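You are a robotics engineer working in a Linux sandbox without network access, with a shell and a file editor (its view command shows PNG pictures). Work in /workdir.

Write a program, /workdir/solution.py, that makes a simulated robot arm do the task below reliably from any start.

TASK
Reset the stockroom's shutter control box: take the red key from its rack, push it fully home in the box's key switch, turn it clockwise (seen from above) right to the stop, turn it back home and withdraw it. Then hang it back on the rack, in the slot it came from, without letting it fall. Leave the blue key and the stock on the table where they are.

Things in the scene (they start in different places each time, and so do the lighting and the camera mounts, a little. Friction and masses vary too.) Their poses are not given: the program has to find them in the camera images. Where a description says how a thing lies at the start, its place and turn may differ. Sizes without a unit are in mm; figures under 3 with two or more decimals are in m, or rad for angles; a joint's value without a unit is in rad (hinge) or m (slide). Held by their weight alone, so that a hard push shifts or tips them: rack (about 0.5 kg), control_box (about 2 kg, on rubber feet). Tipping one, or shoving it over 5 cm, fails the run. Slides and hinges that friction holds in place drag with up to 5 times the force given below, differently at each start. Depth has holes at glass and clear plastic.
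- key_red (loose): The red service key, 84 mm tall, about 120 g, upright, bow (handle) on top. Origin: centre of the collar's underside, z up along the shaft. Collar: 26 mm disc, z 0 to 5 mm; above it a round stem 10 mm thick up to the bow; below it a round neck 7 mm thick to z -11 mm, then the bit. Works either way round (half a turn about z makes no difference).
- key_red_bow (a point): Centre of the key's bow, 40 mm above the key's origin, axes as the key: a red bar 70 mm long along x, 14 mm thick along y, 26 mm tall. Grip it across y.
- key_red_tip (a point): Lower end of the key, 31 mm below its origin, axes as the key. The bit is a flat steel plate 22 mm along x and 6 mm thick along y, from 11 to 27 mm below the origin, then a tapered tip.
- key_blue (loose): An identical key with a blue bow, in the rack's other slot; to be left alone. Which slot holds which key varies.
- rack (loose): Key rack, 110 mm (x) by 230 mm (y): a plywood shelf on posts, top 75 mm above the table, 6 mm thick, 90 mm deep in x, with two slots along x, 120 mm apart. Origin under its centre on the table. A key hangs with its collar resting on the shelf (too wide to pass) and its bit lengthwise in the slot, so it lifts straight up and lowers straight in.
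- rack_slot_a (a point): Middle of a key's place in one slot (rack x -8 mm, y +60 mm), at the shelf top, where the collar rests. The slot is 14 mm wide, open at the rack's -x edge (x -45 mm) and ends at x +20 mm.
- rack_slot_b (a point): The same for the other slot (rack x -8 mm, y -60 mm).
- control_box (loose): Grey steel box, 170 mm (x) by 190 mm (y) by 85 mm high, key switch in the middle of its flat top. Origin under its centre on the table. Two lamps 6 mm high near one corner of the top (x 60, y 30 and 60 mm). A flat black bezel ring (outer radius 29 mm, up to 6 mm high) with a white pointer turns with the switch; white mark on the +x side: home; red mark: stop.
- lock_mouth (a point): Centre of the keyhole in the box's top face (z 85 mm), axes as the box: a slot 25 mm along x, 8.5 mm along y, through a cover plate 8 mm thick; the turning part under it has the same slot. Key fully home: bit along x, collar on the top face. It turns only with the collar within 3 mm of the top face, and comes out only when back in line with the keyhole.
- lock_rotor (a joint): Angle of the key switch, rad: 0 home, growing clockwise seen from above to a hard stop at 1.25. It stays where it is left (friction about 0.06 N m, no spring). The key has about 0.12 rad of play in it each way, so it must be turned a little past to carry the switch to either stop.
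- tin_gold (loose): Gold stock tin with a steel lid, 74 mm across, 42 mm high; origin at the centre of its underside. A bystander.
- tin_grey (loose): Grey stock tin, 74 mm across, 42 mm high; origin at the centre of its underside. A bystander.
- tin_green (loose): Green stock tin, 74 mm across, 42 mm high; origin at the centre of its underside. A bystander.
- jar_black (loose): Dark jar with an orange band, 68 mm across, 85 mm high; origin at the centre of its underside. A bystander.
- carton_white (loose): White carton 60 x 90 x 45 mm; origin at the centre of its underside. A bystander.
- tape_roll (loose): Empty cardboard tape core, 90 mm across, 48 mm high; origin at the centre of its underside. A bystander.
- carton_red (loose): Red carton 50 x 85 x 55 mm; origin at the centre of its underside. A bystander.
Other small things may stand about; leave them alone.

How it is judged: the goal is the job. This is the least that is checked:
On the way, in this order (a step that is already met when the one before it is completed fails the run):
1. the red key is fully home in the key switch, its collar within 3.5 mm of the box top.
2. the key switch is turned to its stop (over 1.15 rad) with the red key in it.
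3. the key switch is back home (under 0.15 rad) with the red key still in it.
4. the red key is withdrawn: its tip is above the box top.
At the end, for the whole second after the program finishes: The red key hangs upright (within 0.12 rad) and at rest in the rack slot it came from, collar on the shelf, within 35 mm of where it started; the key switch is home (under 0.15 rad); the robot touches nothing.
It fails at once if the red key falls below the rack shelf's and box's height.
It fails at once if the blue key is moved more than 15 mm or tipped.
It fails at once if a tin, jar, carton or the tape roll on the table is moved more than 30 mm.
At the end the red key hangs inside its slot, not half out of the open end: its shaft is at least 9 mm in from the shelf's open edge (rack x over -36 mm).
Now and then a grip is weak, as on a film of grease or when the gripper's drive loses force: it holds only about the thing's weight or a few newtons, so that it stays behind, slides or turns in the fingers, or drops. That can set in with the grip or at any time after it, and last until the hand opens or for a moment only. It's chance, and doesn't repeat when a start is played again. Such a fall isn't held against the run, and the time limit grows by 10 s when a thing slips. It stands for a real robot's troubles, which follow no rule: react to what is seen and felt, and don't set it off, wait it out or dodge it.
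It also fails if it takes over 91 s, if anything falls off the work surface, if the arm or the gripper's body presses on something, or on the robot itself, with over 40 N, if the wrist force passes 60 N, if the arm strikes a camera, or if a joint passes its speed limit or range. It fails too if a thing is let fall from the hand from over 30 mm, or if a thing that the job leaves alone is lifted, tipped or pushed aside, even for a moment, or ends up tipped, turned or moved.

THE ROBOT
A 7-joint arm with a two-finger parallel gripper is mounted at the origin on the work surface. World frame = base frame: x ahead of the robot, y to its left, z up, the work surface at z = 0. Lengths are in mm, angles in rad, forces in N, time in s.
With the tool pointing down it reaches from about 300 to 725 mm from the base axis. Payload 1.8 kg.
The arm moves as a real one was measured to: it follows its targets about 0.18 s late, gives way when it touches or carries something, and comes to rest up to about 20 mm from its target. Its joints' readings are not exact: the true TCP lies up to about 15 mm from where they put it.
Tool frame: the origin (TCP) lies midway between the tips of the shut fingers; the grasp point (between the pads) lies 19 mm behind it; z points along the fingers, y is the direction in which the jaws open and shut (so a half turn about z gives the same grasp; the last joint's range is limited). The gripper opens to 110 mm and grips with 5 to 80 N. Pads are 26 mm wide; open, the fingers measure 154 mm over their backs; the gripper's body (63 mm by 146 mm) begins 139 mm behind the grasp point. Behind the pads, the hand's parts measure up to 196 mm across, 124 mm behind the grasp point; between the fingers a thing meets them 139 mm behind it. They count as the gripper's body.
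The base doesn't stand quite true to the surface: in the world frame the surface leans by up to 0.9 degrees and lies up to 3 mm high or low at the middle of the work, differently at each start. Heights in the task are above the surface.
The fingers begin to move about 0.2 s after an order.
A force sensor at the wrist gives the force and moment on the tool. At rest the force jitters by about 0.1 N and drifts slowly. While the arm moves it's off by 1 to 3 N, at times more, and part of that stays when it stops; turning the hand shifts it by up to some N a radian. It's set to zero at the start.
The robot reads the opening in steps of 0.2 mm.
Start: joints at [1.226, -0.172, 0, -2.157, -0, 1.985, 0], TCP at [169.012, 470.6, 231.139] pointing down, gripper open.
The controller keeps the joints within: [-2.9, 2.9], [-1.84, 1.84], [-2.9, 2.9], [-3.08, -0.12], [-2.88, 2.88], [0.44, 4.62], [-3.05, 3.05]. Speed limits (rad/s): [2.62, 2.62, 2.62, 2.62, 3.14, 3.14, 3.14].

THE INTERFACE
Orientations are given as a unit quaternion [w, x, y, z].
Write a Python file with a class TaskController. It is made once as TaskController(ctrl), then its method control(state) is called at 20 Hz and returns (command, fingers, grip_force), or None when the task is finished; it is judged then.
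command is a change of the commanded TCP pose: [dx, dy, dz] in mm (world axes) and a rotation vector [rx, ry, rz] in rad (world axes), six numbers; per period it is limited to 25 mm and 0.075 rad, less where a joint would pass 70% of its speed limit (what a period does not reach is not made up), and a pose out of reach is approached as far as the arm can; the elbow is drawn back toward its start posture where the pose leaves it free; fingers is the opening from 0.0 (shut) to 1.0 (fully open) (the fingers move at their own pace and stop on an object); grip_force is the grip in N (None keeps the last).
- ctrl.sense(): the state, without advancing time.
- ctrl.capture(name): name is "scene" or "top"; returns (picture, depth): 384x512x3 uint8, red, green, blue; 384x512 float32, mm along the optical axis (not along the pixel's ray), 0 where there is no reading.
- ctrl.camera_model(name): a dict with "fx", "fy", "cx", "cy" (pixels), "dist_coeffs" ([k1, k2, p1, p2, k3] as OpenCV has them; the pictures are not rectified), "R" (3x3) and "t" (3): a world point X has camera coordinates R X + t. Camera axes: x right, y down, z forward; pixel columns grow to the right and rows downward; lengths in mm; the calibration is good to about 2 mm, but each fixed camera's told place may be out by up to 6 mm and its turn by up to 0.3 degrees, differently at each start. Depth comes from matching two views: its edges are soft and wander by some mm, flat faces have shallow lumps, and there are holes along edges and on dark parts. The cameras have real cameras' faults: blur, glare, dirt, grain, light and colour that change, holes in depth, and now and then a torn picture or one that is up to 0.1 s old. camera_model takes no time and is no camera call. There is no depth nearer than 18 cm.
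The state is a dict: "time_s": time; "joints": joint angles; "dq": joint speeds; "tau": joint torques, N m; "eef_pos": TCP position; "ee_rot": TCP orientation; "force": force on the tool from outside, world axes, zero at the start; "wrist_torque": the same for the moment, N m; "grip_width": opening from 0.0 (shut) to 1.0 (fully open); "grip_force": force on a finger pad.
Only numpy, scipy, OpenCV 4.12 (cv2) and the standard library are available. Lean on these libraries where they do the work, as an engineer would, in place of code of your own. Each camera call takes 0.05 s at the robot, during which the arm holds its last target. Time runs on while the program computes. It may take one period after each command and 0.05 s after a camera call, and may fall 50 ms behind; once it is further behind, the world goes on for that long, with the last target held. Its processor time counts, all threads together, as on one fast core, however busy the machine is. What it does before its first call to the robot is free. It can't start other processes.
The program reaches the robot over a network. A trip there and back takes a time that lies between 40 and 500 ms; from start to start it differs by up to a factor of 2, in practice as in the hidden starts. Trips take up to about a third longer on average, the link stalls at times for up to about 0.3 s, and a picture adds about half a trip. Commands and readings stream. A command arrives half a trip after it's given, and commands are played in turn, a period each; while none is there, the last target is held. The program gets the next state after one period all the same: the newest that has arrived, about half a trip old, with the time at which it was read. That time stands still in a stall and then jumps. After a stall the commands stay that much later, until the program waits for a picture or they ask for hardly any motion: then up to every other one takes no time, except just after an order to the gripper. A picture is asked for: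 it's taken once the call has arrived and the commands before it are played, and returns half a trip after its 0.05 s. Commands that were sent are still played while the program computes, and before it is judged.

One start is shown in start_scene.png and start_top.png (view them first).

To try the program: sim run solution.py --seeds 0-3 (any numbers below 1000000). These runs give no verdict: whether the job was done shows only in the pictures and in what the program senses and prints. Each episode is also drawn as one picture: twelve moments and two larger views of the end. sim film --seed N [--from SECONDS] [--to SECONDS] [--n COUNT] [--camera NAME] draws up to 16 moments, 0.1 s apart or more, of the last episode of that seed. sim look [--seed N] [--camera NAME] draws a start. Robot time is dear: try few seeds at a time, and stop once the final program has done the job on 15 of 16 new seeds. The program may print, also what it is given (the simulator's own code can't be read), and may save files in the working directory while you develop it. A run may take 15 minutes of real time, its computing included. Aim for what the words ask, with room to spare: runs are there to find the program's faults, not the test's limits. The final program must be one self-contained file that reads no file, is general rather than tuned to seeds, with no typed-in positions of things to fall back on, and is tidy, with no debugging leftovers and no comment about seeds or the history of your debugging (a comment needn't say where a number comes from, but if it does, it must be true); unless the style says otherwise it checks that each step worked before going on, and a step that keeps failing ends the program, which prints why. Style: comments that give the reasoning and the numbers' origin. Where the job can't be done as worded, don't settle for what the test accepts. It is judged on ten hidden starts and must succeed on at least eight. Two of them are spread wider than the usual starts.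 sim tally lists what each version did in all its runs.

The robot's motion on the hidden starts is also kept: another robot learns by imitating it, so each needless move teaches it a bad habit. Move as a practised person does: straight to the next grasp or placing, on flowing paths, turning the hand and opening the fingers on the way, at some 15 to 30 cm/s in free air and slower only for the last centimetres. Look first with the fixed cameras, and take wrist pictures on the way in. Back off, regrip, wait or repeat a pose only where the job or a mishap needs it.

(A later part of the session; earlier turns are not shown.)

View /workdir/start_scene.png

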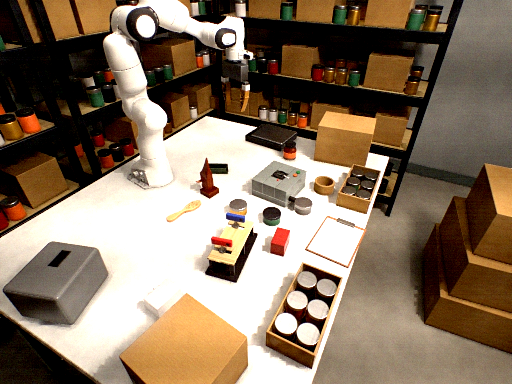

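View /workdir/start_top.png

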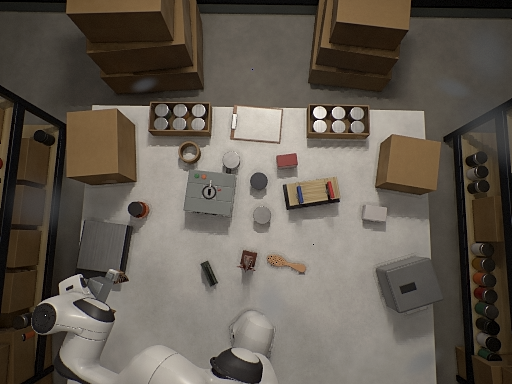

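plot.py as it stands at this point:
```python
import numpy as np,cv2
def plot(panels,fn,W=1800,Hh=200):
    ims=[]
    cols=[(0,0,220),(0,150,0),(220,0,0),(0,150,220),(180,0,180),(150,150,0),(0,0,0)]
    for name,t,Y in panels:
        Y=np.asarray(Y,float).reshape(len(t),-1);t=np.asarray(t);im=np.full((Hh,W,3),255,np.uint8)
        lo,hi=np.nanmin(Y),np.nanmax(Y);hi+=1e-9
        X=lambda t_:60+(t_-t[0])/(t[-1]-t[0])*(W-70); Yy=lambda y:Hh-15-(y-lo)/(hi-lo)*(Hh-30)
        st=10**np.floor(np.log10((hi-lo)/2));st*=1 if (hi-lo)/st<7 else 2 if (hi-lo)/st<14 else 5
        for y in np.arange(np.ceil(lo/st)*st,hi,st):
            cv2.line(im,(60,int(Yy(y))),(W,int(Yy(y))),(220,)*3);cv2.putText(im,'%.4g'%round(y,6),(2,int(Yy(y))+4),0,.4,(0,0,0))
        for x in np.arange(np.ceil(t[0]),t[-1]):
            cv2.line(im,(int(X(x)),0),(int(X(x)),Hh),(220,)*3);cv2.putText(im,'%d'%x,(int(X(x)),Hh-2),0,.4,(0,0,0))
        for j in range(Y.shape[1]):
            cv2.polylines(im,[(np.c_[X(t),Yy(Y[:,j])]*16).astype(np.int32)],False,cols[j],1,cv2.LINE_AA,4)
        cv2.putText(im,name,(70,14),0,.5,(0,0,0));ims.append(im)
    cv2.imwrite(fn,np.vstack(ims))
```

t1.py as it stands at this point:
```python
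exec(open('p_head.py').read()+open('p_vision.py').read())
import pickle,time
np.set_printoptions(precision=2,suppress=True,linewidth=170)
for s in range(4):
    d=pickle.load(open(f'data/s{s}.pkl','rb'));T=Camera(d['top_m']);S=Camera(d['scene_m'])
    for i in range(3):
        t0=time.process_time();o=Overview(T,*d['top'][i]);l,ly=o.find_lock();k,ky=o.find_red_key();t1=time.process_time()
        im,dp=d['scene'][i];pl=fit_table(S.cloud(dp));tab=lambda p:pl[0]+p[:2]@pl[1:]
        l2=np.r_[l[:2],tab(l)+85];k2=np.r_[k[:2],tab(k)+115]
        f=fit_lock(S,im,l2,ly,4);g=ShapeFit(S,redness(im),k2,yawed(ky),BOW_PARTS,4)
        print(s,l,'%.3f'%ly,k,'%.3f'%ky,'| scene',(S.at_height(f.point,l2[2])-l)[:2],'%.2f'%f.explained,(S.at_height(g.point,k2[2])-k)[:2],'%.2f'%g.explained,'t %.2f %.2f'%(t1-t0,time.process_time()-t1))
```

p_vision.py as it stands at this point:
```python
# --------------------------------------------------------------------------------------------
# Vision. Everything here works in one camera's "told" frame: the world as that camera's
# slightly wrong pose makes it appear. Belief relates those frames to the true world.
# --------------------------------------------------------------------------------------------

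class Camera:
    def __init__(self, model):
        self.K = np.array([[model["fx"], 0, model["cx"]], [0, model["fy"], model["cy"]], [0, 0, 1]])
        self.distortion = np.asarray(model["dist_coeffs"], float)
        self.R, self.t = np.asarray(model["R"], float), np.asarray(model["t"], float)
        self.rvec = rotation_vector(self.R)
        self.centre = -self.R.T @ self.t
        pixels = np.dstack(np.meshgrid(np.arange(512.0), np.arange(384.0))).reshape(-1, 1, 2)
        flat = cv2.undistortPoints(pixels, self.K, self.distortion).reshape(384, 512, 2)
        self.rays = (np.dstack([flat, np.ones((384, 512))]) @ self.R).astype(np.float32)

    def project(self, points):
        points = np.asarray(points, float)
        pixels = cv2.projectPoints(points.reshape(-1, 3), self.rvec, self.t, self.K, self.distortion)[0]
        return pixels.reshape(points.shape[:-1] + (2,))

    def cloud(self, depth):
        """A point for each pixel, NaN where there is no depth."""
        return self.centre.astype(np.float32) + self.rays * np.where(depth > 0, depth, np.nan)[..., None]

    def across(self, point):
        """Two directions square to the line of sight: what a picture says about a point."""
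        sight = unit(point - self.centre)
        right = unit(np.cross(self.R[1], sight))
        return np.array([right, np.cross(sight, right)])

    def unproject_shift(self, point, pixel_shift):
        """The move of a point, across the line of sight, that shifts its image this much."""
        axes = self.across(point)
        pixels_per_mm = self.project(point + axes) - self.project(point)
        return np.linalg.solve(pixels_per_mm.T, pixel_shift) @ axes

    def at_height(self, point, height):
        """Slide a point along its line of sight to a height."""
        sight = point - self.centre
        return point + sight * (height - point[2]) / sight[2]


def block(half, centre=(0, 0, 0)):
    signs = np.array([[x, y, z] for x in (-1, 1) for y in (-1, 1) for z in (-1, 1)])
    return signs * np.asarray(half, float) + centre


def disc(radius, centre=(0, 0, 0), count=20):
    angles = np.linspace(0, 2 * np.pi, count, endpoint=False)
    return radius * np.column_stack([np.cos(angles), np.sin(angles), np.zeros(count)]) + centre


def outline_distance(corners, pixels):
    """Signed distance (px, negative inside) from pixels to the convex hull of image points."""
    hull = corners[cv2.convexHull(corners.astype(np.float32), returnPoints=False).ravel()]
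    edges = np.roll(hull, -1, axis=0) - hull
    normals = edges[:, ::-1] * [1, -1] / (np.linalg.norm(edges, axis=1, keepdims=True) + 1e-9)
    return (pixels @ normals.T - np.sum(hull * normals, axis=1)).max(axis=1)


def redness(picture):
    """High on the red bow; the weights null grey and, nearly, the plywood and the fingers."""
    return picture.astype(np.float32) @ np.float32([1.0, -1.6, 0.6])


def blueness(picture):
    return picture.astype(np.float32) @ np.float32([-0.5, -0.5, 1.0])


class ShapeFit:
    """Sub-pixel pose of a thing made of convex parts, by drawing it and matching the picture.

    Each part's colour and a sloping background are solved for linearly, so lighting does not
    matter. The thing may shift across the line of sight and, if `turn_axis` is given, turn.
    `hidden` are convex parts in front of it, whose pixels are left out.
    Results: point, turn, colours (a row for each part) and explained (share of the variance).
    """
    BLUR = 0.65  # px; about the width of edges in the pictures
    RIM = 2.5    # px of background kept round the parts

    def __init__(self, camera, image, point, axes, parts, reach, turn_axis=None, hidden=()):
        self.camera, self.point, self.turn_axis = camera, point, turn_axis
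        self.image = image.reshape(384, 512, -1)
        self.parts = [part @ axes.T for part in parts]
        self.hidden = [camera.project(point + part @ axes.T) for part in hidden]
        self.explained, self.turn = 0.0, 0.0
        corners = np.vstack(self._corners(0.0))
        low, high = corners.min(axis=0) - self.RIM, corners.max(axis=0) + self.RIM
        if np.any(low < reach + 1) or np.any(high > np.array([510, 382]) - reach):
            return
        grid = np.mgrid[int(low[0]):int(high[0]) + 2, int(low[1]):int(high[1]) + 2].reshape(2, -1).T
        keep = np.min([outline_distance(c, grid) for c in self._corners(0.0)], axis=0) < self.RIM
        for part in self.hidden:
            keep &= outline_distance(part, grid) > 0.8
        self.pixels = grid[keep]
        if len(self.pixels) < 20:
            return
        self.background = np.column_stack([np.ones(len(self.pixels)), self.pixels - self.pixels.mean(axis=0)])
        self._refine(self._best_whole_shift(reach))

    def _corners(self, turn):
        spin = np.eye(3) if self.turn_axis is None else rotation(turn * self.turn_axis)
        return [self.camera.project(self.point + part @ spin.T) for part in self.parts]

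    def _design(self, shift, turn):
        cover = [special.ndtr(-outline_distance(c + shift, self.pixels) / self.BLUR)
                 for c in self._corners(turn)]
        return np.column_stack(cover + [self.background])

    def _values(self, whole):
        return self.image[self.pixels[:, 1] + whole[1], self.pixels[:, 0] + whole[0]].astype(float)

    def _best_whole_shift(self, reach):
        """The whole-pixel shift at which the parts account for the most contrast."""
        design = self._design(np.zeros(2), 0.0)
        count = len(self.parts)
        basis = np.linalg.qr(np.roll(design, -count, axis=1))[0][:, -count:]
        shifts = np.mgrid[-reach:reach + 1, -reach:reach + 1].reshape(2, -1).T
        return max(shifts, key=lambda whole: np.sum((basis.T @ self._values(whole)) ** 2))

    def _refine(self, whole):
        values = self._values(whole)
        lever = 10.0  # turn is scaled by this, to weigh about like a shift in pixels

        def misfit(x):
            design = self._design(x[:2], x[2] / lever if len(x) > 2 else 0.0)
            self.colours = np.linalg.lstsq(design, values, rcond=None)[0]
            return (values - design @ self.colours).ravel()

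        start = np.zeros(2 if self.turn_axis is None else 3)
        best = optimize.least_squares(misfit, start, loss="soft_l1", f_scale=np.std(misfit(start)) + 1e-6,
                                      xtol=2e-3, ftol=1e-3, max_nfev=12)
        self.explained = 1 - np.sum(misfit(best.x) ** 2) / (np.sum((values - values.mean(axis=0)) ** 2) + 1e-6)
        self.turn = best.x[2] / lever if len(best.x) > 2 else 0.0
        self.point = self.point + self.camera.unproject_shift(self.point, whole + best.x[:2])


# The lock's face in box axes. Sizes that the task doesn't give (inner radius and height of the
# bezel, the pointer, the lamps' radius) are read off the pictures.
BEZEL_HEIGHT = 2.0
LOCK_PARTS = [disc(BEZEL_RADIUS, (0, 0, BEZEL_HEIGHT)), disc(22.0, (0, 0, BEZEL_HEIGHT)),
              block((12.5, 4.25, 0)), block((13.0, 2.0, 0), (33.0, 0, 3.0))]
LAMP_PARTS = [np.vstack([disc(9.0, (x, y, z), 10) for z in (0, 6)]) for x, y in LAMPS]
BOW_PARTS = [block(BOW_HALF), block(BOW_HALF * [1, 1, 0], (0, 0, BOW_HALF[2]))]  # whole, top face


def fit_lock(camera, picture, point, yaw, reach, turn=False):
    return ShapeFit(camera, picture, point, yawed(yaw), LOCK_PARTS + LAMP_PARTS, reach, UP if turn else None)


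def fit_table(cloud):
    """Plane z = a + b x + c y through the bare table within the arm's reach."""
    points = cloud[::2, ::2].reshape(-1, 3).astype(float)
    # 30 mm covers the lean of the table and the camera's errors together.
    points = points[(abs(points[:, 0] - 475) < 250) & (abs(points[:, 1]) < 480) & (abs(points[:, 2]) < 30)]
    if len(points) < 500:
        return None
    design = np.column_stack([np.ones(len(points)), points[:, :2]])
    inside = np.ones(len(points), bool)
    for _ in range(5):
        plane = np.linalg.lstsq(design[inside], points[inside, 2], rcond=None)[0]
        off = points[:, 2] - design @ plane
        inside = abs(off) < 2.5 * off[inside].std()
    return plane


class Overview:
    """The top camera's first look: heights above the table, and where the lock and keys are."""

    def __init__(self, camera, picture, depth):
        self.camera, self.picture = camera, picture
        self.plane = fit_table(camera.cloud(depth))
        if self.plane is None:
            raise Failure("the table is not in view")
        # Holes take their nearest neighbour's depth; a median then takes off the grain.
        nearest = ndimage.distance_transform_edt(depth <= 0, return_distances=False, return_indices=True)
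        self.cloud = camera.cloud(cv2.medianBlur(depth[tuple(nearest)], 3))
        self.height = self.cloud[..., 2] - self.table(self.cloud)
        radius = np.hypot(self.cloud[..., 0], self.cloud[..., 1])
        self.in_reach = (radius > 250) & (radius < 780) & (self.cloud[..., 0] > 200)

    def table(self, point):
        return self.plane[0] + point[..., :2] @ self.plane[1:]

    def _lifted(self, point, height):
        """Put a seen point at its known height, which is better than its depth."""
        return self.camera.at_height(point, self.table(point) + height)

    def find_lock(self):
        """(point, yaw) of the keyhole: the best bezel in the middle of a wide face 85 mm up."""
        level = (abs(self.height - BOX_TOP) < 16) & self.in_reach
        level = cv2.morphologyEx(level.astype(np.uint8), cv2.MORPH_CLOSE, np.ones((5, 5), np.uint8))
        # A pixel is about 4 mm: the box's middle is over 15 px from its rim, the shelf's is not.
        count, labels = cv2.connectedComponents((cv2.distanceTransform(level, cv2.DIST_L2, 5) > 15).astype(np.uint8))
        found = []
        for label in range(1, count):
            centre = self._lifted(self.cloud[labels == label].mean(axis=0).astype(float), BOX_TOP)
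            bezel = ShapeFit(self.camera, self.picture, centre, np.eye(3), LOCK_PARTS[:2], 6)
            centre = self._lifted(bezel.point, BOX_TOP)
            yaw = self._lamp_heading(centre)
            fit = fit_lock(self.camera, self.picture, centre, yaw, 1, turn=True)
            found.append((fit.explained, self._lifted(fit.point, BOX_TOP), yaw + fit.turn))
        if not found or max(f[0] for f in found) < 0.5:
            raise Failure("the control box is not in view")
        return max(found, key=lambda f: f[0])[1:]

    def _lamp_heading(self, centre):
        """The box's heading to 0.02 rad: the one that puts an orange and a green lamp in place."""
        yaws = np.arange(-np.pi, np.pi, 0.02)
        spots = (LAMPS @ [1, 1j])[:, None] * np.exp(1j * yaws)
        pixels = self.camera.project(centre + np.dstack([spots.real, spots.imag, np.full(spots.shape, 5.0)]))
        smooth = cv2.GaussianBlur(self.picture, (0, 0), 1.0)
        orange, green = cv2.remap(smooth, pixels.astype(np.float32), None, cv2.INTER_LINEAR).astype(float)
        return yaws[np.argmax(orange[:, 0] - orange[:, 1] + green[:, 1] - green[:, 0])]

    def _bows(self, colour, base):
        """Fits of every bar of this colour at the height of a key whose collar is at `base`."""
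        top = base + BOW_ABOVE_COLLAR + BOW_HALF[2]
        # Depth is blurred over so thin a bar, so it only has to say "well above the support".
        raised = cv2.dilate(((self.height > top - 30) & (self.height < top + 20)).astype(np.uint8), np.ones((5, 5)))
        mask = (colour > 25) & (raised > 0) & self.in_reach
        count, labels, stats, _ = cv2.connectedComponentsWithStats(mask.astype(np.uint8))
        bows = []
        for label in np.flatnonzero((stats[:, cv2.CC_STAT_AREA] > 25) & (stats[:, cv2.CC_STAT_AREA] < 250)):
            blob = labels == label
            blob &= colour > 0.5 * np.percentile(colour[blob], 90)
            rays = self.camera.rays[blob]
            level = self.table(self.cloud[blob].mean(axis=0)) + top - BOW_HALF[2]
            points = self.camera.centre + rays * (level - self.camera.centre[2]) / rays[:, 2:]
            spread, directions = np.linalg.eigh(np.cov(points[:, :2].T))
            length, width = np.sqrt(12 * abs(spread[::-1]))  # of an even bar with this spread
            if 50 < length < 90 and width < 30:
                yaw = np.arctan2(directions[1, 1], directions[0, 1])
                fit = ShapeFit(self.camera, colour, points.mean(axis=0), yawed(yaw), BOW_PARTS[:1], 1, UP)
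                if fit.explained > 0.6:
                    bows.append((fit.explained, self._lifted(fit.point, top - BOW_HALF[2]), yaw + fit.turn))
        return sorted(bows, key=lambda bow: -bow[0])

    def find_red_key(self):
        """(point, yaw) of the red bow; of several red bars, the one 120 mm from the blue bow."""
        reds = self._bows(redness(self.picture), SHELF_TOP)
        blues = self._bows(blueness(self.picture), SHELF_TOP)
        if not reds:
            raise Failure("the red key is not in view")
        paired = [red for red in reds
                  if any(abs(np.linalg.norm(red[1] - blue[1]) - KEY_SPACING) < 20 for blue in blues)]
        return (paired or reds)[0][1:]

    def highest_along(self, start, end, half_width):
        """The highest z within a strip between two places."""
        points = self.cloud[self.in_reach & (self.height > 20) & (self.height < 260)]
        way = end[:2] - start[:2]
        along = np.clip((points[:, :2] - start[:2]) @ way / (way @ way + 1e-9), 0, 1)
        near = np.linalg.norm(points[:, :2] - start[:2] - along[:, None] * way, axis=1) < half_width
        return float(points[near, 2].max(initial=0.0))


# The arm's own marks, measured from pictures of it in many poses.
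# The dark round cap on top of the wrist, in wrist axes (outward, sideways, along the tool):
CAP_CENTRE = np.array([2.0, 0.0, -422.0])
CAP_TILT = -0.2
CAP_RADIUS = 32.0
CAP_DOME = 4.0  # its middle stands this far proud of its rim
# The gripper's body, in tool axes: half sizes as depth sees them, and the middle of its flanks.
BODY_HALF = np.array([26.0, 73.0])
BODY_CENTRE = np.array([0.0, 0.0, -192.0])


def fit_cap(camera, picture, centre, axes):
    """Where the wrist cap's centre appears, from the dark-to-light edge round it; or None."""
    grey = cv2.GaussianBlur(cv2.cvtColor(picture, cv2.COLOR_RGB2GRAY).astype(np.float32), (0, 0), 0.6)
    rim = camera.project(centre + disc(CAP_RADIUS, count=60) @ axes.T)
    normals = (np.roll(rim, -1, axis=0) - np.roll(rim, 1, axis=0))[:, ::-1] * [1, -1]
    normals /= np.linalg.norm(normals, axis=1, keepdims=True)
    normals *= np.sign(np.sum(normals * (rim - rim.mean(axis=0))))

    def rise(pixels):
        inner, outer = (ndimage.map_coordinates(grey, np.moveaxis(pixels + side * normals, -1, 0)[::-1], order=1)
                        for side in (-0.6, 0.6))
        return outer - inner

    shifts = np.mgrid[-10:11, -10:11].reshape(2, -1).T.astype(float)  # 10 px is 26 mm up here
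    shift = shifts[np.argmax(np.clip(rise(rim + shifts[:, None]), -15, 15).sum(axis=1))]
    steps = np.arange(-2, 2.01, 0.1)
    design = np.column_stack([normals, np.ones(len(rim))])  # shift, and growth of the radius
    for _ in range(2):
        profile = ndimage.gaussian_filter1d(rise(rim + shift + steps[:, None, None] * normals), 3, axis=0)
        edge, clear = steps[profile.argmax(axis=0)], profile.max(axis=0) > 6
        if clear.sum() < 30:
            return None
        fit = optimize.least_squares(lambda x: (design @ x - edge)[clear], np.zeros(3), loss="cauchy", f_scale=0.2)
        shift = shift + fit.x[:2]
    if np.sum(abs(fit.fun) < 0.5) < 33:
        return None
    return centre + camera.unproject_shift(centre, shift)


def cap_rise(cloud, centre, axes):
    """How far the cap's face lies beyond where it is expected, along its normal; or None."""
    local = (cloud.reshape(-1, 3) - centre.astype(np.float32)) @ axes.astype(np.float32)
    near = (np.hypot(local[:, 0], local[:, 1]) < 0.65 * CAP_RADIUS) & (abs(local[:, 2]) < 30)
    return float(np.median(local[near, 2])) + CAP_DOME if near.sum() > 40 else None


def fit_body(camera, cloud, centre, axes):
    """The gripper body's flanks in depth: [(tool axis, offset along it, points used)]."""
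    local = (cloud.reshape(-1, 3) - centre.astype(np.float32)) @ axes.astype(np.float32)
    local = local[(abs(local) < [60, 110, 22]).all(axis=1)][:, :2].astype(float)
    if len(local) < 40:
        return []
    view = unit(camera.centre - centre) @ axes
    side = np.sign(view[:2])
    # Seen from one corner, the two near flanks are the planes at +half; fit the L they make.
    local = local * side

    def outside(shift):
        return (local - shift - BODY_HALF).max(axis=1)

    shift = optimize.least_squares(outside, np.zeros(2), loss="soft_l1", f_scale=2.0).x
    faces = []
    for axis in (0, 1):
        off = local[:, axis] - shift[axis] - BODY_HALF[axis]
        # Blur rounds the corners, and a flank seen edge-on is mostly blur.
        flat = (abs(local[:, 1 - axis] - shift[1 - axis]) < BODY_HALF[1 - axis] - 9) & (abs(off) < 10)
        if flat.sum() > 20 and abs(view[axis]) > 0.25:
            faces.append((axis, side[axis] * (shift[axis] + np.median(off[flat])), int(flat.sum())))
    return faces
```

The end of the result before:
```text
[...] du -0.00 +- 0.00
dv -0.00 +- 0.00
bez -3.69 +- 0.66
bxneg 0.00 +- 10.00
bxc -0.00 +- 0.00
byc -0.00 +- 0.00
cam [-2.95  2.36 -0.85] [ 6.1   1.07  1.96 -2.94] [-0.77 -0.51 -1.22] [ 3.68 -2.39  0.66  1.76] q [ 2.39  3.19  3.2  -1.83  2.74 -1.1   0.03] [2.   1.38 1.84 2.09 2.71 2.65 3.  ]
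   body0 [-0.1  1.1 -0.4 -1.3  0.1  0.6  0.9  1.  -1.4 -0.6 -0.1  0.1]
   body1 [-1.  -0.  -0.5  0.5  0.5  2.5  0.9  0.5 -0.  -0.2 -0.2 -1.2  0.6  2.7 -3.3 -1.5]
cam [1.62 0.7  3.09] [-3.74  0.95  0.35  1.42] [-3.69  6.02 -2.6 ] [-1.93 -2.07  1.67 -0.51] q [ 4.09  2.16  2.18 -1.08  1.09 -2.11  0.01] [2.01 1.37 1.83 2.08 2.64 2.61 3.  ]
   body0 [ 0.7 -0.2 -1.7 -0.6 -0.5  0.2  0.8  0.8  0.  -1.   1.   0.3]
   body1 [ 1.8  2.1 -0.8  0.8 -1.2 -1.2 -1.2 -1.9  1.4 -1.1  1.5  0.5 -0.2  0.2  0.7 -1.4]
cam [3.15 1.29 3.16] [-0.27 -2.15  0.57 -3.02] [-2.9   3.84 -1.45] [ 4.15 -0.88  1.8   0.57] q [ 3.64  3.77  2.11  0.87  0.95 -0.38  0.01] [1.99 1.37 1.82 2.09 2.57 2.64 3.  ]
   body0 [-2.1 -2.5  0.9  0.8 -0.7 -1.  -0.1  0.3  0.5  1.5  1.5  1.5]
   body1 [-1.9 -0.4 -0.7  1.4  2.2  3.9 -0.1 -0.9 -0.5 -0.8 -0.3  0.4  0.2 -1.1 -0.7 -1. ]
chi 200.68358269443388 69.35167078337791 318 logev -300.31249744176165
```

```bash
cd /workdir; python3 - <<'E'
s=open('p_vision.py').read()
s=s.replace("[2.0, 0.0, -422.0]","[-0.2, 1.8, -417.6]").replace("CAP_DOME = 4.0","CAP_DOME = 5.0")
open('p_vision.py','w').write(s)
E
cat > p_belief.py <<'E'
# --------------------------------------------------------------------------------------------
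# Belief
# --------------------------------------------------------------------------------------------

class Belief:
    """Kalman filter over everything that is fixed during a run but not known.

    Its world is the table's: z is height above the surface. All the errors are small, so any
    point is an affine function of the unknowns, kept as a "form": a 3 x (n + 1) matrix that
    multiplies [unknowns, 1]. A fit in a picture then measures a row of such a form.
    """
    # Standard deviations. Base and cameras: the task's bounds taken as even spreads. Joints:
    # what best explained pictures of the arm in many poses.
    PRIORS = {
        "base": [2.0, 0.009, 0.009],                 # height, lean about x and y
        "joints": [0.003] * 7,
        "top": [3.5] * 3 + [0.003] * 3 + [0.002],    # shift, turn, depth scale
        "scene": [3.5] * 3 + [0.003] * 3 + [0.002],
        "registration": [0.25, 0.25],                # scene depth against its colour, px
        "flanks": [1.2, 1.2],                        # depth's bias on the gripper's flanks
        "lock": [30.0, 30.0],
        "slot": [30.0, 30.0],
    }
    WORK_CENTRE = np.array([500.0, 0.0, 0.0])
    REGISTRATION = np.array([-0.65, -0.7])

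    def __init__(self, cameras):
        self.cameras, self.columns, spreads = cameras, {}, []
        for name, values in self.PRIORS.items():
            self.columns[name] = slice(len(spreads), len(spreads) + len(values))
            spreads += values
        self.mean = np.append(np.zeros(len(spreads)), 1.0)
        self.mean[self.columns["registration"]] = self.REGISTRATION
        self.covariance = np.diag(np.append(spreads, 0.0) ** 2)

    def form(self, constant, **terms):
        form = np.zeros((3, len(self.mean)))
        form[:, -1] = constant
        for name, matrix in terms.items():
            form[:, self.columns[name]] = matrix
        return form

    def value(self, form):
        return form @ self.mean

    def place(self, name, near, height):
        """A point at a known height whose x and y are unknowns."""
        return self.form([near[0], near[1], height], **{name: np.eye(3, 2)})

    def _base_terms(self, point):
        return np.column_stack([UP, -cross_matrix(point - self.WORK_CENTRE)[:, :2]])

    def on_arm(self, pose, point):
        """The true place of what the joint readings put at `point` on the hand."""
        return self.form(point, joints=pose.point_jacobian(point), base=self._base_terms(point))

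    def hand_twist(self, pose):
        """The rotation that takes the hand's orientation as read to the true one."""
        lean = np.append(self.mean[self.columns["base"]][1:], 0.0)
        return rotation(pose.axes.T @ self.mean[self.columns["joints"]] + lean)

    def seen(self, name, form, by_depth=False):
        """The form of a point's place in a camera's told frame."""
        camera, point = self.cameras[name], self.value(form)
        arm = point - camera.centre
        terms = {name: np.column_stack([np.eye(3), -cross_matrix(arm), arm]), "base": -self._base_terms(point)}
        if by_depth and name == "scene":
            terms["registration"] = camera.R[:2].T * (camera.R[2] @ arm) / camera.K[0, 0]
        return form + self.form(np.zeros(3), **terms)

    def measure(self, rows, values, spread):
        """Take in rows @ [unknowns, 1] = values, unless that is too unlikely to be a true fit."""
        rows = np.atleast_2d(rows)
        surprise = values - rows @ self.mean
        total = rows @ self.covariance @ rows.T + spread ** 2 * np.eye(len(rows))
        if surprise @ np.linalg.solve(total, surprise) > 4.0 ** 2 + 2 * len(rows):
            return False
        gain = np.linalg.solve(total, rows @ self.covariance).T
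        self.mean = self.mean + gain @ surprise
        self.covariance = self.covariance - gain @ total @ gain.T
        return True

    def measure_sight(self, name, form, point, spread):
        """A picture shows this point on the line of sight through `point`."""
        across = self.cameras[name].across(point)
        return self.measure(across @ self.seen(name, form), across @ point, spread)

    def measure_table(self, name, plane):
        """A plane fitted in depth, taken at the corners of the work area."""
        for corner in block((150, 300, 0), self.WORK_CENTRE)[::2]:
            self.measure(self.seen(name, self.form(corner), by_depth=True)[2], plane[0] + plane[1:] @ corner[:2], 0.6)

    def measure_cap(self, pose, picture, depth):
        """The top camera cannot see the fingers under the arm, but it sees the wrist's cap."""
        camera = self.cameras["top"]
        form = self.on_arm(pose, pose.p + pose.wrist_R @ CAP_CENTRE)
        axes = pose.wrist_R @ rotation([0, CAP_TILT, 0])
        centre = fit_cap(camera, picture, self.value(self.seen("top", form)), axes)
        if centre is None or not self.measure_sight("top", form, centre, 0.5):
            return False
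        rise = cap_rise(camera.cloud(depth), centre, axes)
        if rise is not None:
            self.measure(axes[:, 2] @ self.seen("top", form, by_depth=True), axes[:, 2] @ centre + rise, 0.8)
        return True

    def measure_body(self, pose, depth):
        """The gripper's body from the side: with the cap, it tells how the hand leans."""
        camera = self.cameras["scene"]
        form = self.seen("scene", self.on_arm(pose, pose.p + pose.R @ BODY_CENTRE), by_depth=True)
        form = form + self.form(np.zeros(3), flanks=pose.R[:, :2])
        centre = self.value(form)
        far = (np.linalg.norm(centre - camera.centre) - 1200) / 1000
        for axis, offset, _ in fit_body(camera, camera.cloud(depth), centre, pose.R):
            normal = pose.R[:, axis]
            bias = (-1.2 - 6.1 * far, 0.4 + 5 * far)[axis]
            self.measure(normal @ form, normal @ centre + offset - bias, 1.4)


# --------------------------------------------------------------------------------------------
# Servo
# --------------------------------------------------------------------------------------------

class Servo:
    """Turns a wanted pose (in the joint readings' terms) into commands.

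    The arm is a soft spring (about 0.5 N/mm) on sticky joints and stops 5 to 10 mm short. The
    command is therefore set ahead by just the spring's stretch that overcomes each joint's
    friction, the way that joint has to go; a slow integrator takes up what is left. Stiffness,
    friction and load were identified from this arm's logged commands, joints and torques.
    """
    JOINT_STIFFNESS = np.array([40.0, 30, 50, 25, 35, 25, 10])   # N m/rad
    FLANGE_STIFFNESS = np.array([400.0] * 3 + [15.0] * 3)        # N/m, N m/rad
    FLANGE_BEHIND_TCP = 241.3
    FRICTION = np.array([0.7, 1.2, 0.7, 1.0, 0.9, 0.58, 0.51])   # N m
    LOAD = np.array([-0.55, -1.45, 0.0, 1.25, 0.0, 0.0, 0.0])    # N m, whichever way it moves
    FRICTION_SHARE = 0.9  # under 1, so that it cannot push a joint past its goal
    ELBOW_RETURN = 0.02   # the controller takes this share off joint 3 each period
    LAG = 7               # periods from a command to the reading that shows it: link plus arm
    MAX_STEP, MAX_TURN = 24.0, 0.072  # just inside the controller's limits, so nothing is lost

    def __init__(self):
        self.joints = START_JOINTS.copy()
        self.pose = ArmPose(self.joints)
        self.sent_p, self.sent_R = self.pose.p, self.pose.R
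        self.history = deque([(self.sent_p, self.sent_R)] * (self.LAG + 1), maxlen=self.LAG + 1)
        self.direction = np.zeros(7)  # -1 to 1: the way each joint is being helped along
        self.trim = np.zeros(6)
        self.error = np.zeros(6)      # mm and rad by which the arm trails its delayed goal

    def command(self, p, R, actual, corrected):
        """`corrected` weights the six axes; 0 leaves an axis to give way to a contact."""
        jacobian = self.pose.jacobian()
        inverse = np.linalg.pinv(jacobian)
        free = np.eye(7) - inverse @ jacobian
        step = inverse @ np.append((p - self.pose.p) / 1000, rotation_vector(R @ self.pose.R.T))
        step -= self.ELBOW_RETURN * self.joints[2] * free[:, 2] / free[2, 2]
        self.joints = self.joints + step
        self.pose = ArmPose(self.joints)

        self.history.append((p.copy(), R))
        old_p, old_R = self.history[0]
        self.error = np.append(old_p - actual.p, rotation_vector(old_R @ actual.R.T))
        # At speed the error is mostly the link's uneven delay, so feedback fades out by 90 mm/s.
        calm = np.clip(1.5 - np.linalg.norm(p - old_p) / (self.LAG * PERIOD) / 60, 0, 1)
        error = calm * corrected * self.error * [1e-3, 1e-3, 1e-3, 1, 1, 1]

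        flange = self.pose.jacobian(self.FLANGE_BEHIND_TCP)
        stiffness = np.diag(self.JOINT_STIFFNESS) + flange.T @ (self.FLANGE_STIFFNESS[:, None] * flange)
        # A joint's help reverses over 2 mrad of wanted travel, or as its error asks.
        self.direction = np.clip(self.direction + step / 0.001 + 0.6 * stiffness @ inverse @ error / self.FRICTION, -1, 1)
        self.trim = self.trim * (0.9 + 0.1 * calm) + PERIOD * error  # 1/s; twice that overshoots
        self.trim = np.clip(self.trim, -np.repeat([0.01, 0.03], 3), np.repeat([0.01, 0.03], 3))
        torque = self.LOAD + self.FRICTION_SHARE * self.FRICTION * self.direction
        lead = jacobian @ np.linalg.solve(stiffness, torque) + self.trim

        move = limited(p + 1000 * lead[:3] - self.sent_p, self.MAX_STEP)
        turn = limited(rotation_vector(rotation(lead[3:]) @ R @ self.sent_R.T), self.MAX_TURN)
        self.sent_p, self.sent_R = self.sent_p + move, rotation(turn) @ self.sent_R
        return np.append(move, turn)


def limited(vector, length):
    return vector * min(1.0, length / (np.linalg.norm(vector) + 1e-12))


def flowing_path(knots, speeds, blend=0.4):
    """Samples, one a period, of a run through knots [x, y, z, yaw] with every corner rounded.

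    The legs are run at even speed and the result is averaged over `blend` seconds, which also
    eases the start and the stop. The hand turns at no more than 1.1 rad/s.
    """
    knots = np.asarray(knots, float)
    legs = np.diff(knots, axis=0)
    spans = np.maximum(np.linalg.norm(legs[:, :3], axis=1) / speeds, abs(legs[:, 3]) / 1.1)
    times = np.append(0.0, np.cumsum(spans + 1e-6))
    window = np.hanning(round(blend / PERIOD) + 3)[1:-1]
    clock = PERIOD * np.arange(2 - len(window), np.ceil(times[-1] / PERIOD) + len(window))
    return np.column_stack([np.convolve(np.interp(clock, times, column), window / window.sum(), "valid")
                            for column in knots.T])


E
cat > p_task.py <<'E'
# --------------------------------------------------------------------------------------------
# The job
# --------------------------------------------------------------------------------------------

FREE = np.ones(6)                                # every axis is steered
PRESSING = np.array([1, 1, 0, 1, 1, 1.0])        # height is set by a contact
GUIDED = np.array([0, 0, 0, 1, 1, 0.0])          # the lock or the slot sets place and heading

GRIP_FORCE = 50.0
CLEAR_OPENING = 46.0
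GRIP_DEPTH = GRASP_POINT + 2.0
CRUISE, RISE = 260.0, 140.0


class TaskController:
    def __init__(self, ctrl):
        self.ctrl = ctrl
        self.cameras = {name: Camera(ctrl.camera_model(name)) for name in ("top", "scene")}
        self.belief = Belief(self.cameras)
        self.servo = Servo()
        self.p, self.yaw = self.servo.pose.p.copy(), heading(self.servo.pose.R)
        self.opening = MAX_OPENING
        self.force_zero, self.torque_zero = np.zeros(3), 0.0
        self.recent = deque(maxlen=4)
        self.state = None
        self.job = self.run()

    def control(self, state):
        self.read(state)
        try:
            return next(self.job)
        except StopIteration:
            return None
        except Failure as failure:
            print(f"Stopped at {state['time_s']:.1f} s: {failure}")
            return None

    def note(self, *what):
        pass

    # ---- Senses ----

    def read(self, state):
        self.fresh = self.state is None or state["time_s"] > self.state["time_s"]
        self.state, self.pose = state, ArmPose(state["joints"])
        self.recent.append(np.append(state["force"], state["wrist_torque"][2]))

    @property
    def hand(self):
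        return self.belief.value(self.belief.on_arm(self.pose, self.pose.p))

    @property
    def hand_yaw(self):
        return self.yaw + wrapped(heading(self.belief.hand_twist(self.pose) @ self.pose.R) - self.yaw)

    @property
    def width(self):
        return self.state["grip_width"] * MAX_OPENING

    @property
    def force(self):
        return np.mean(list(self.recent)[-2:], axis=0)[:3] - self.force_zero

    @property
    def torque(self):
        return np.mean(list(self.recent)[-2:], axis=0)[3] - self.torque_zero

    def tare(self):
        mean = np.mean(self.recent, axis=0)
        self.force_zero, self.torque_zero = mean[:3], mean[3]

    def capture(self, name):
        picture, depth = self.ctrl.capture(name)
        self.read(self.ctrl.sense())
        return picture, depth

    def reading_error(self):
        pose = self.servo.pose
        return self.belief.value(self.belief.on_arm(pose, pose.p)) - pose.p

    def key_offset(self, yaw):
        """From the TCP to the held bow's centre."""
        return pointing_down(yaw) @ self.belief.value(self.hold)

    @property
    def collar(self):
        return self.hand + self.key_offset(self.yaw) - BOW_ABOVE_COLLAR * UP

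    def hand_for(self, collar, yaw):
        return collar + BOW_ABOVE_COLLAR * UP - self.key_offset(yaw)

    # ---- Looking ----

    def survey(self):
        belief = self.belief
        picture, depth = self.capture("top")
        self.overview = Overview(self.cameras["top"], picture, depth)
        lock, self.lock_yaw = self.overview.find_lock()
        bow, self.slot_yaw = self.overview.find_red_key()
        self.lock = belief.place("lock", lock, BOX_TOP)
        self.slot = belief.place("slot", bow, SHELF_TOP)
        self.hung_bow = self.slot + belief.form(BOW_ABOVE_COLLAR * UP)
        belief.measure_table("top", self.overview.plane)
        belief.measure_sight("top", self.lock, lock, 0.4)
        belief.measure_sight("top", self.hung_bow, bow, 0.6)
        belief.measure_cap(self.pose, picture, depth)
        picture, depth = self.capture("scene")
        camera = self.cameras["scene"]
        belief.measure_table("scene", fit_table(camera.cloud(depth)))
        fit = fit_lock(camera, picture, belief.value(belief.seen("scene", self.lock)), self.lock_yaw, 4)
        if fit.explained > 0.35:
            belief.measure_sight("scene", self.lock, fit.point, 0.7)
        self.p = self.p + self.reading_error()
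        bearing = np.arctan2(bow[1], bow[0])
        self.slot_yaw = nearest_half_turn(self.slot_yaw, bearing / 2)
        self.lock_yaw = nearest_half_turn(self.lock_yaw, np.arctan2(lock[1], lock[0]) / 2 + 0.3)

    def look_at_hand(self):
        before = self.reading_error()
        picture, depth = self.capture("top")
        ok = self.belief.measure_cap(self.pose, picture, depth)
        picture, depth = self.capture("scene")
        self.belief.measure_body(self.pose, depth)
        self.p = self.p + self.reading_error() - before
        self.note("look", ok, self.reading_error() - before)
        return picture

    # ---- Moving ----

    def tick(self, corrected=FREE):
        R = self.belief.hand_twist(self.servo.pose).T @ pointing_down(self.yaw)
        command = self.servo.command(self.p - self.reading_error(), R, self.pose, corrected * self.fresh)
        return command, self.opening / MAX_OPENING, GRIP_FORCE

    def wait(self, seconds, corrected=FREE):
        for _ in range(round(seconds / PERIOD)):
            yield self.tick(corrected)

    def follow(self, path, corrected=FREE):
        for sample in path:
            self.p, self.yaw = sample[:3].copy(), sample[3]
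            yield self.tick(corrected)

    def straight(self, goal, yaw, speed):
        return flowing_path([[*self.p, self.yaw], [*goal, yaw]], speed, 0.3)

    def arc(self, goal, yaw, leave, enter, below):
        """Up to height `leave`, over whatever is in the way, and down from `enter` to the goal."""
        shares = np.linspace(0, 1, 13)
        spots = self.p + shares[:, None] * (goal - self.p)
        floors = np.array([self.overview.highest_near(spot, 60) + below + 25 for spot in spots])
        floors[0], floors[-1] = max(floors[0], leave, self.p[2]), max(floors[-1], enter)
        heights = np.array([max(np.interp(i, [a, b], floors[[a, b]]) for a in range(i + 1) for b in range(i, 13)) for i in range(13)])
        knots = np.column_stack([spots[:, :2], heights, self.yaw + shares * (yaw - self.yaw)])
        knots = np.vstack([[*self.p, self.yaw], knots, [*goal, yaw]])
        return flowing_path(knots, np.array([RISE] + [CRUISE] * 12 + [RISE]))

    # ---- Steps ----

    def grasp(self):
        belief = self.belief
        goal = belief.value(self.hung_bow) - GRIP_DEPTH * UP
        self.opening = CLEAR_OPENING + 10
        yield from self.follow(self.arc(goal + 24 * UP, self.slot_yaw, 0, goal[2] + 65, 5))
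        yield from self.wait(0.25)
        self.look_at_hand()
        self.tare()
        goal = belief.value(self.hung_bow) - GRIP_DEPTH * UP
        self.opening = 34
        yield from self.follow(self.straight(goal, self.slot_yaw, 50))
        for opening in np.linspace(30, 8, 6):
            self.opening = opening
            yield self.tick()
        self.opening = 0
        yield from self.wait(0.15, GUIDED)
        pose = self.pose
        self.hold = pose.R.T @ (self.hung_bow - belief.on_arm(pose, pose.p))
        self.hold = pointing_down(self.yaw).T @ (self.hung_bow - belief.on_arm(pose, pose.p))
        self.note("hold", belief.value(self.hold))
        self.hold[1] = 0
        yield from self.wait(0.3, GUIDED)
        self.note("grip", self.width, self.force, self.state["grip_force"])
        self.overview.forget(belief.value(self.hung_bow), 45, SHELF_TOP)

    def give_way(self):
        side = self.force[:2]
        self.p[:2] += PERIOD * 2.0 * (side - limited(side, 0.8))

    def lower(self, seat, push, speed):
        """Lower the key until its collar is on `seat` or something else holds it up."""
        rate, still = 0.0, deque(maxlen=6)
        for _ in range(200):
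            gap = self.collar[2] - seat[2]
            entered = gap < TIP_BELOW_COLLAR - 1 or self.force[2] > 1.5
            wanted = speed[1] if gap < TIP_BELOW_COLLAR - 4 else speed[0]
            ahead = self.p[2] - self.hand_for(seat, self.yaw)[2]
            wanted = min(wanted, 14 + 4 * max(ahead, 0)) * np.clip(1 - self.force[2] / (1.5 * push), -0.3, 1)
            rate += np.clip(wanted - rate, -15, 10)
            if self.fresh:
                self.p[2] -= rate * PERIOD
                still.append(gap)
            if entered:
                self.give_way()
            else:
                self.p[:2] += limited(0.5 * (self.hand_for(seat, self.yaw)[:2] - self.p[:2]), 1.5)
            yield self.tick(GUIDED if entered else FREE)
            if self.force[2] > 0.5 * push and gap < 3:
                return gap
            if self.force[2] > push and len(still) == 6 and still[0] - gap < 0.4:
                return gap
            if gap < -6:
                return gap
        return gap

    def insert(self):
        belief = self.belief
        goal = self.hand_for(belief.value(self.lock) + (TIP_BELOW_COLLAR + 15) * UP, self.lock_yaw)
        below = BOW_TO_TIP - GRIP_DEPTH
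        yield from self.follow(self.arc(goal, self.lock_yaw, self.p[2] + 58, goal[2] + 20, below))
        yield from self.wait(0.25)
        self.look_at_hand()
        self.tare()
        self.note("hover", self.width, self.collar - belief.value(self.lock))
        gap = yield from self.lower(belief.value(self.lock), 6.0, (20, 50))
        self.note("lowered", gap, self.force, self.collar - belief.value(self.lock))
        if abs(gap) > 5:
            raise Failure("missed")

    def turn_to(self, yaw):
        for sample in flowing_path([[0, 0, 0, self.yaw], [0, 0, 0, yaw]], 1.0):
            self.p[:2] += (self.key_offset(self.yaw) - self.key_offset(sample[3]))[:2]
            self.yaw = sample[3]
            self.give_way()
            self.p[2] += PERIOD * 1.5 * (self.force[2] - 4)
            yield self.tick(GUIDED)

    def turn_to_stop(self, yaw, sense):
        yield from self.turn_to(yaw)
        for _ in range(40):
            if -sense * self.torque > 0.5:
                break
            self.yaw += sense * 0.1 * PERIOD
            self.give_way()
            yield self.tick(GUIDED)
        self.note("stop", self.hand_yaw - self.lock_yaw, self.torque, self.width, self.collar - self.belief.value(self.lock))

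    def run(self):
        belief = self.belief
        self.survey()
        self.note("survey", belief.value(self.lock), self.lock_yaw, belief.value(self.slot), self.slot_yaw)
        yield from self.grasp()
        yield from self.insert()
        yield from self.turn_to_stop(self.lock_yaw - STOP_ANGLE - KEY_PLAY, -1)
        yield from self.turn_to_stop(self.lock_yaw + KEY_PLAY, 1)
        yield from self.turn_to(self.lock_yaw)
        self.note("centred", self.collar - belief.value(self.lock))
        self.p = self.hand
        seat = belief.value(self.slot)
        goal = self.hand_for(seat + (TIP_BELOW_COLLAR + 12) * UP, self.slot_yaw)
        yield from self.follow(self.arc(goal, self.slot_yaw, self.p[2] + 58, goal[2] + 25, BOW_TO_TIP - GRIP_DEPTH)[:-2])
        self.tare()
        gap = yield from self.lower(seat, 4.0, (30, 60))
        self.note("hung", gap, self.force, self.collar - seat, self.width)
        self.p = self.hand
        self.opening = CLEAR_OPENING
        yield from self.wait(0.4, GUIDED)
        yield from self.follow(self.straight(self.p + 70 * UP, self.yaw, RISE))
        yield from self.wait(0.2)
        self.capture("scene")


def wrapped(angle):
    return (angle + np.pi) % (2 * np.pi) - np.pi


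def nearest_half_turn(yaw, near):
    """The key works either way round: of its two headings, the one nearer to `near`."""
    return near + wrapped(2 * (yaw - near)) / 2
E
python3 - <<'E'
s=open('/workdir/p_vision.py').read()
a=s.index("    def highest_along");b=s.index("# The arm's own marks")
s=s[:a]+'''    def forget(self, place, radius, above):
        """Drop from the map what stands over a height near a place."""
        near = np.linalg.norm(self.standing[:, :2] - place[:2], axis=1) < radius
        self.standing[near, 2] = np.minimum(self.standing[near, 2], above)

    def highest_near(self, place, radius):
        near = np.linalg.norm(self.standing[:, :2] - place[:2], axis=1) < radius
        return float(self.standing[near, 2].max(initial=0.0))


'''+s[b:]
s=s.replace("(self.cloud[..., 0] > 200)\n","""(self.cloud[..., 0] > 200)
        # What stands on the table, as (x, y, height); anything over 300 mm up is the arm.
        self.standing = np.dstack([self.cloud[..., :2], self.height])[self.in_reach & (self.height > 20) & (self.height < 300)]
        self.forget(ArmPose(START_JOINTS).p, 130, 0.0)
""")
open('/workdir/p_vision.py','w').write(s)
E
cat > p_dev.py <<'E'

import pickle,time
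np.set_printoptions(precision=2,suppress=True,linewidth=170)
Base=TaskController
class TaskController(Base):
    def __init__(s,ctrl):
        s.log=[];s.pics=[];s.notes=[];Base.__init__(s,ctrl);s.models={n:ctrl.camera_model(n) for n in('top','scene')}
    def note(s,*w):
        print('%.2f'%s.state['time_s'],*[round(float(x),3) if isinstance(x,(float,np.floating)) else x for x in w]);s.notes.append((len(s.log),s.state,w))
    def capture(s,n):
        r=Base.capture(s,n);s.pics.append((n,r,s.state,len(s.log)));return r
    def control(s,st):
        try:r=Base.control(s,st)
        except Exception:
            import traceback;print(traceback.format_exc());r=None
        s.log.append((st,s.p.copy(),s.yaw,s.hand,s.servo.error.copy(),s.opening,s.servo.sent_p.copy()))
        if r is None:
            tag=int(abs(s.models['top']['t'][0])*1e4)%100000;print('TAG',tag)
            pickle.dump(dict(log=s.log,pics=s.pics,notes=s.notes,m=s.models),open('data/t_%d.pkl'%tag,'wb'))
        return r
E
cat > go.sh <<'E'
#!/bin/bash
cd /workdir; cat p_head.py p_vision.py p_belief.py p_task.py > solution.py; cat solution.py p_dev.py > dev.py
sim run dev.py --seeds $1 > last.txt; cat last.txt >> all.txt
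python3 - <<'P'
import re,os
for l in open('last.txt'):
    m=re.match(r'seed (\d+):',l)
    if m:s=m[1]
    m=re.search(r'TAG (\d+)',l)
    if m:os.replace('data/t_%s.pkl'%m[1],'data/r%s.pkl'%s)
    elif 'drawn' not in l:print(l,end='')
P
E
cat > pl.py <<'E'
import pickle,sys,numpy as np
from plot import plot
d=pickle.load(open('data/r%s.pkl'%sys.argv[1],'rb'));L=d['log']
if len(sys.argv)>2:L=[l for l in L if float(sys.argv[2])<=l[0]['time_s']<=float(sys.argv[3])]
g=lambda k:np.array([l[0][k] for l in L]);t=g('time_s');c=lambda i:np.array([l[i] for l in L])
v=np.linalg.norm(np.diff(g('eef_pos'),axis=0),axis=1)/np.maximum(np.diff(t),.03)
plot([('z ref, hand',t,np.c_[c(1)[:,2],c(3)[:,2]]),('err',t,np.clip(c(4)[:,:3],-6,6)),('rot err',t,np.clip(c(4)[:,3:],-.04,.04)),('F',t,g('force')),('M',t,g('wrist_torque')),('w, gripF',t,np.c_[np.minimum(g('grip_width')*110,60),g('grip_force')]),('yaw',t,c(2)),('speed',t[1:],v)],'a.png')
E
chmod +x go.sh; ./go.sh 0-1; python3 pl.py 0
```

View /workdir/a.png

```text
seed 0: ran (11.79 s, 0.06 s of it while the program computed)
  peaks (forces smoothed over 0.04 s; joint_speed as a share of its limit): {'wrist_N': 6.5, 'joint_speed': 0.23}
  printed:
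    0.52 survey [ 623.12 -283.75   85.  ] 0.158 [512.26 207.26  75.  ] -0.212
    3.67 look True [-0.4   0.02 -1.92]
    4.87 hold [  0.21  -0.12 -21.7 ]
    5.17 grip 11.697 [-0.46 -0.66  1.71] 49.987
    8.98 look True [-0.32 -0.52 -1.89]
    8.98 hover 11.697 [ 3.92  1.34 42.97]
    10.32 lowered 30.128 [-1.18  0.74  6.71] [ 0.76 -0.32 30.09]
    Stopped at 10.3 s: missed
seed 1: ran (13.68 s, 0.06 s of it while the program computed)
  peaks (forces smoothed over 0.04 s; joint_speed as a share of its limit): {'wrist_N': 8.06, 'joint_speed': 0.26}
  printed:
    0.54 survey [426.23 373.08  85.  ] -0.073 [ 446.02 -239.86   75.  ] 0.23
    5.01 look True [-0.14  1.02 -2.12]
    6.22 hold [  0.67  -0.28 -22.6 ]
    6.53 grip 11.697 [ 0.08 -0.27  0.94] 49.928
    10.76 look True [ 0.89 -0.47 -1.06]
    10.76 hover 11.697 [ 4.58  0.81 43.3 ]
    12.19 lowered 29.203 [-1.29 -1.19  6.69] [ 0.44  0.23 29.19]
    Stopped at 12.2 s: missed
2 run
```

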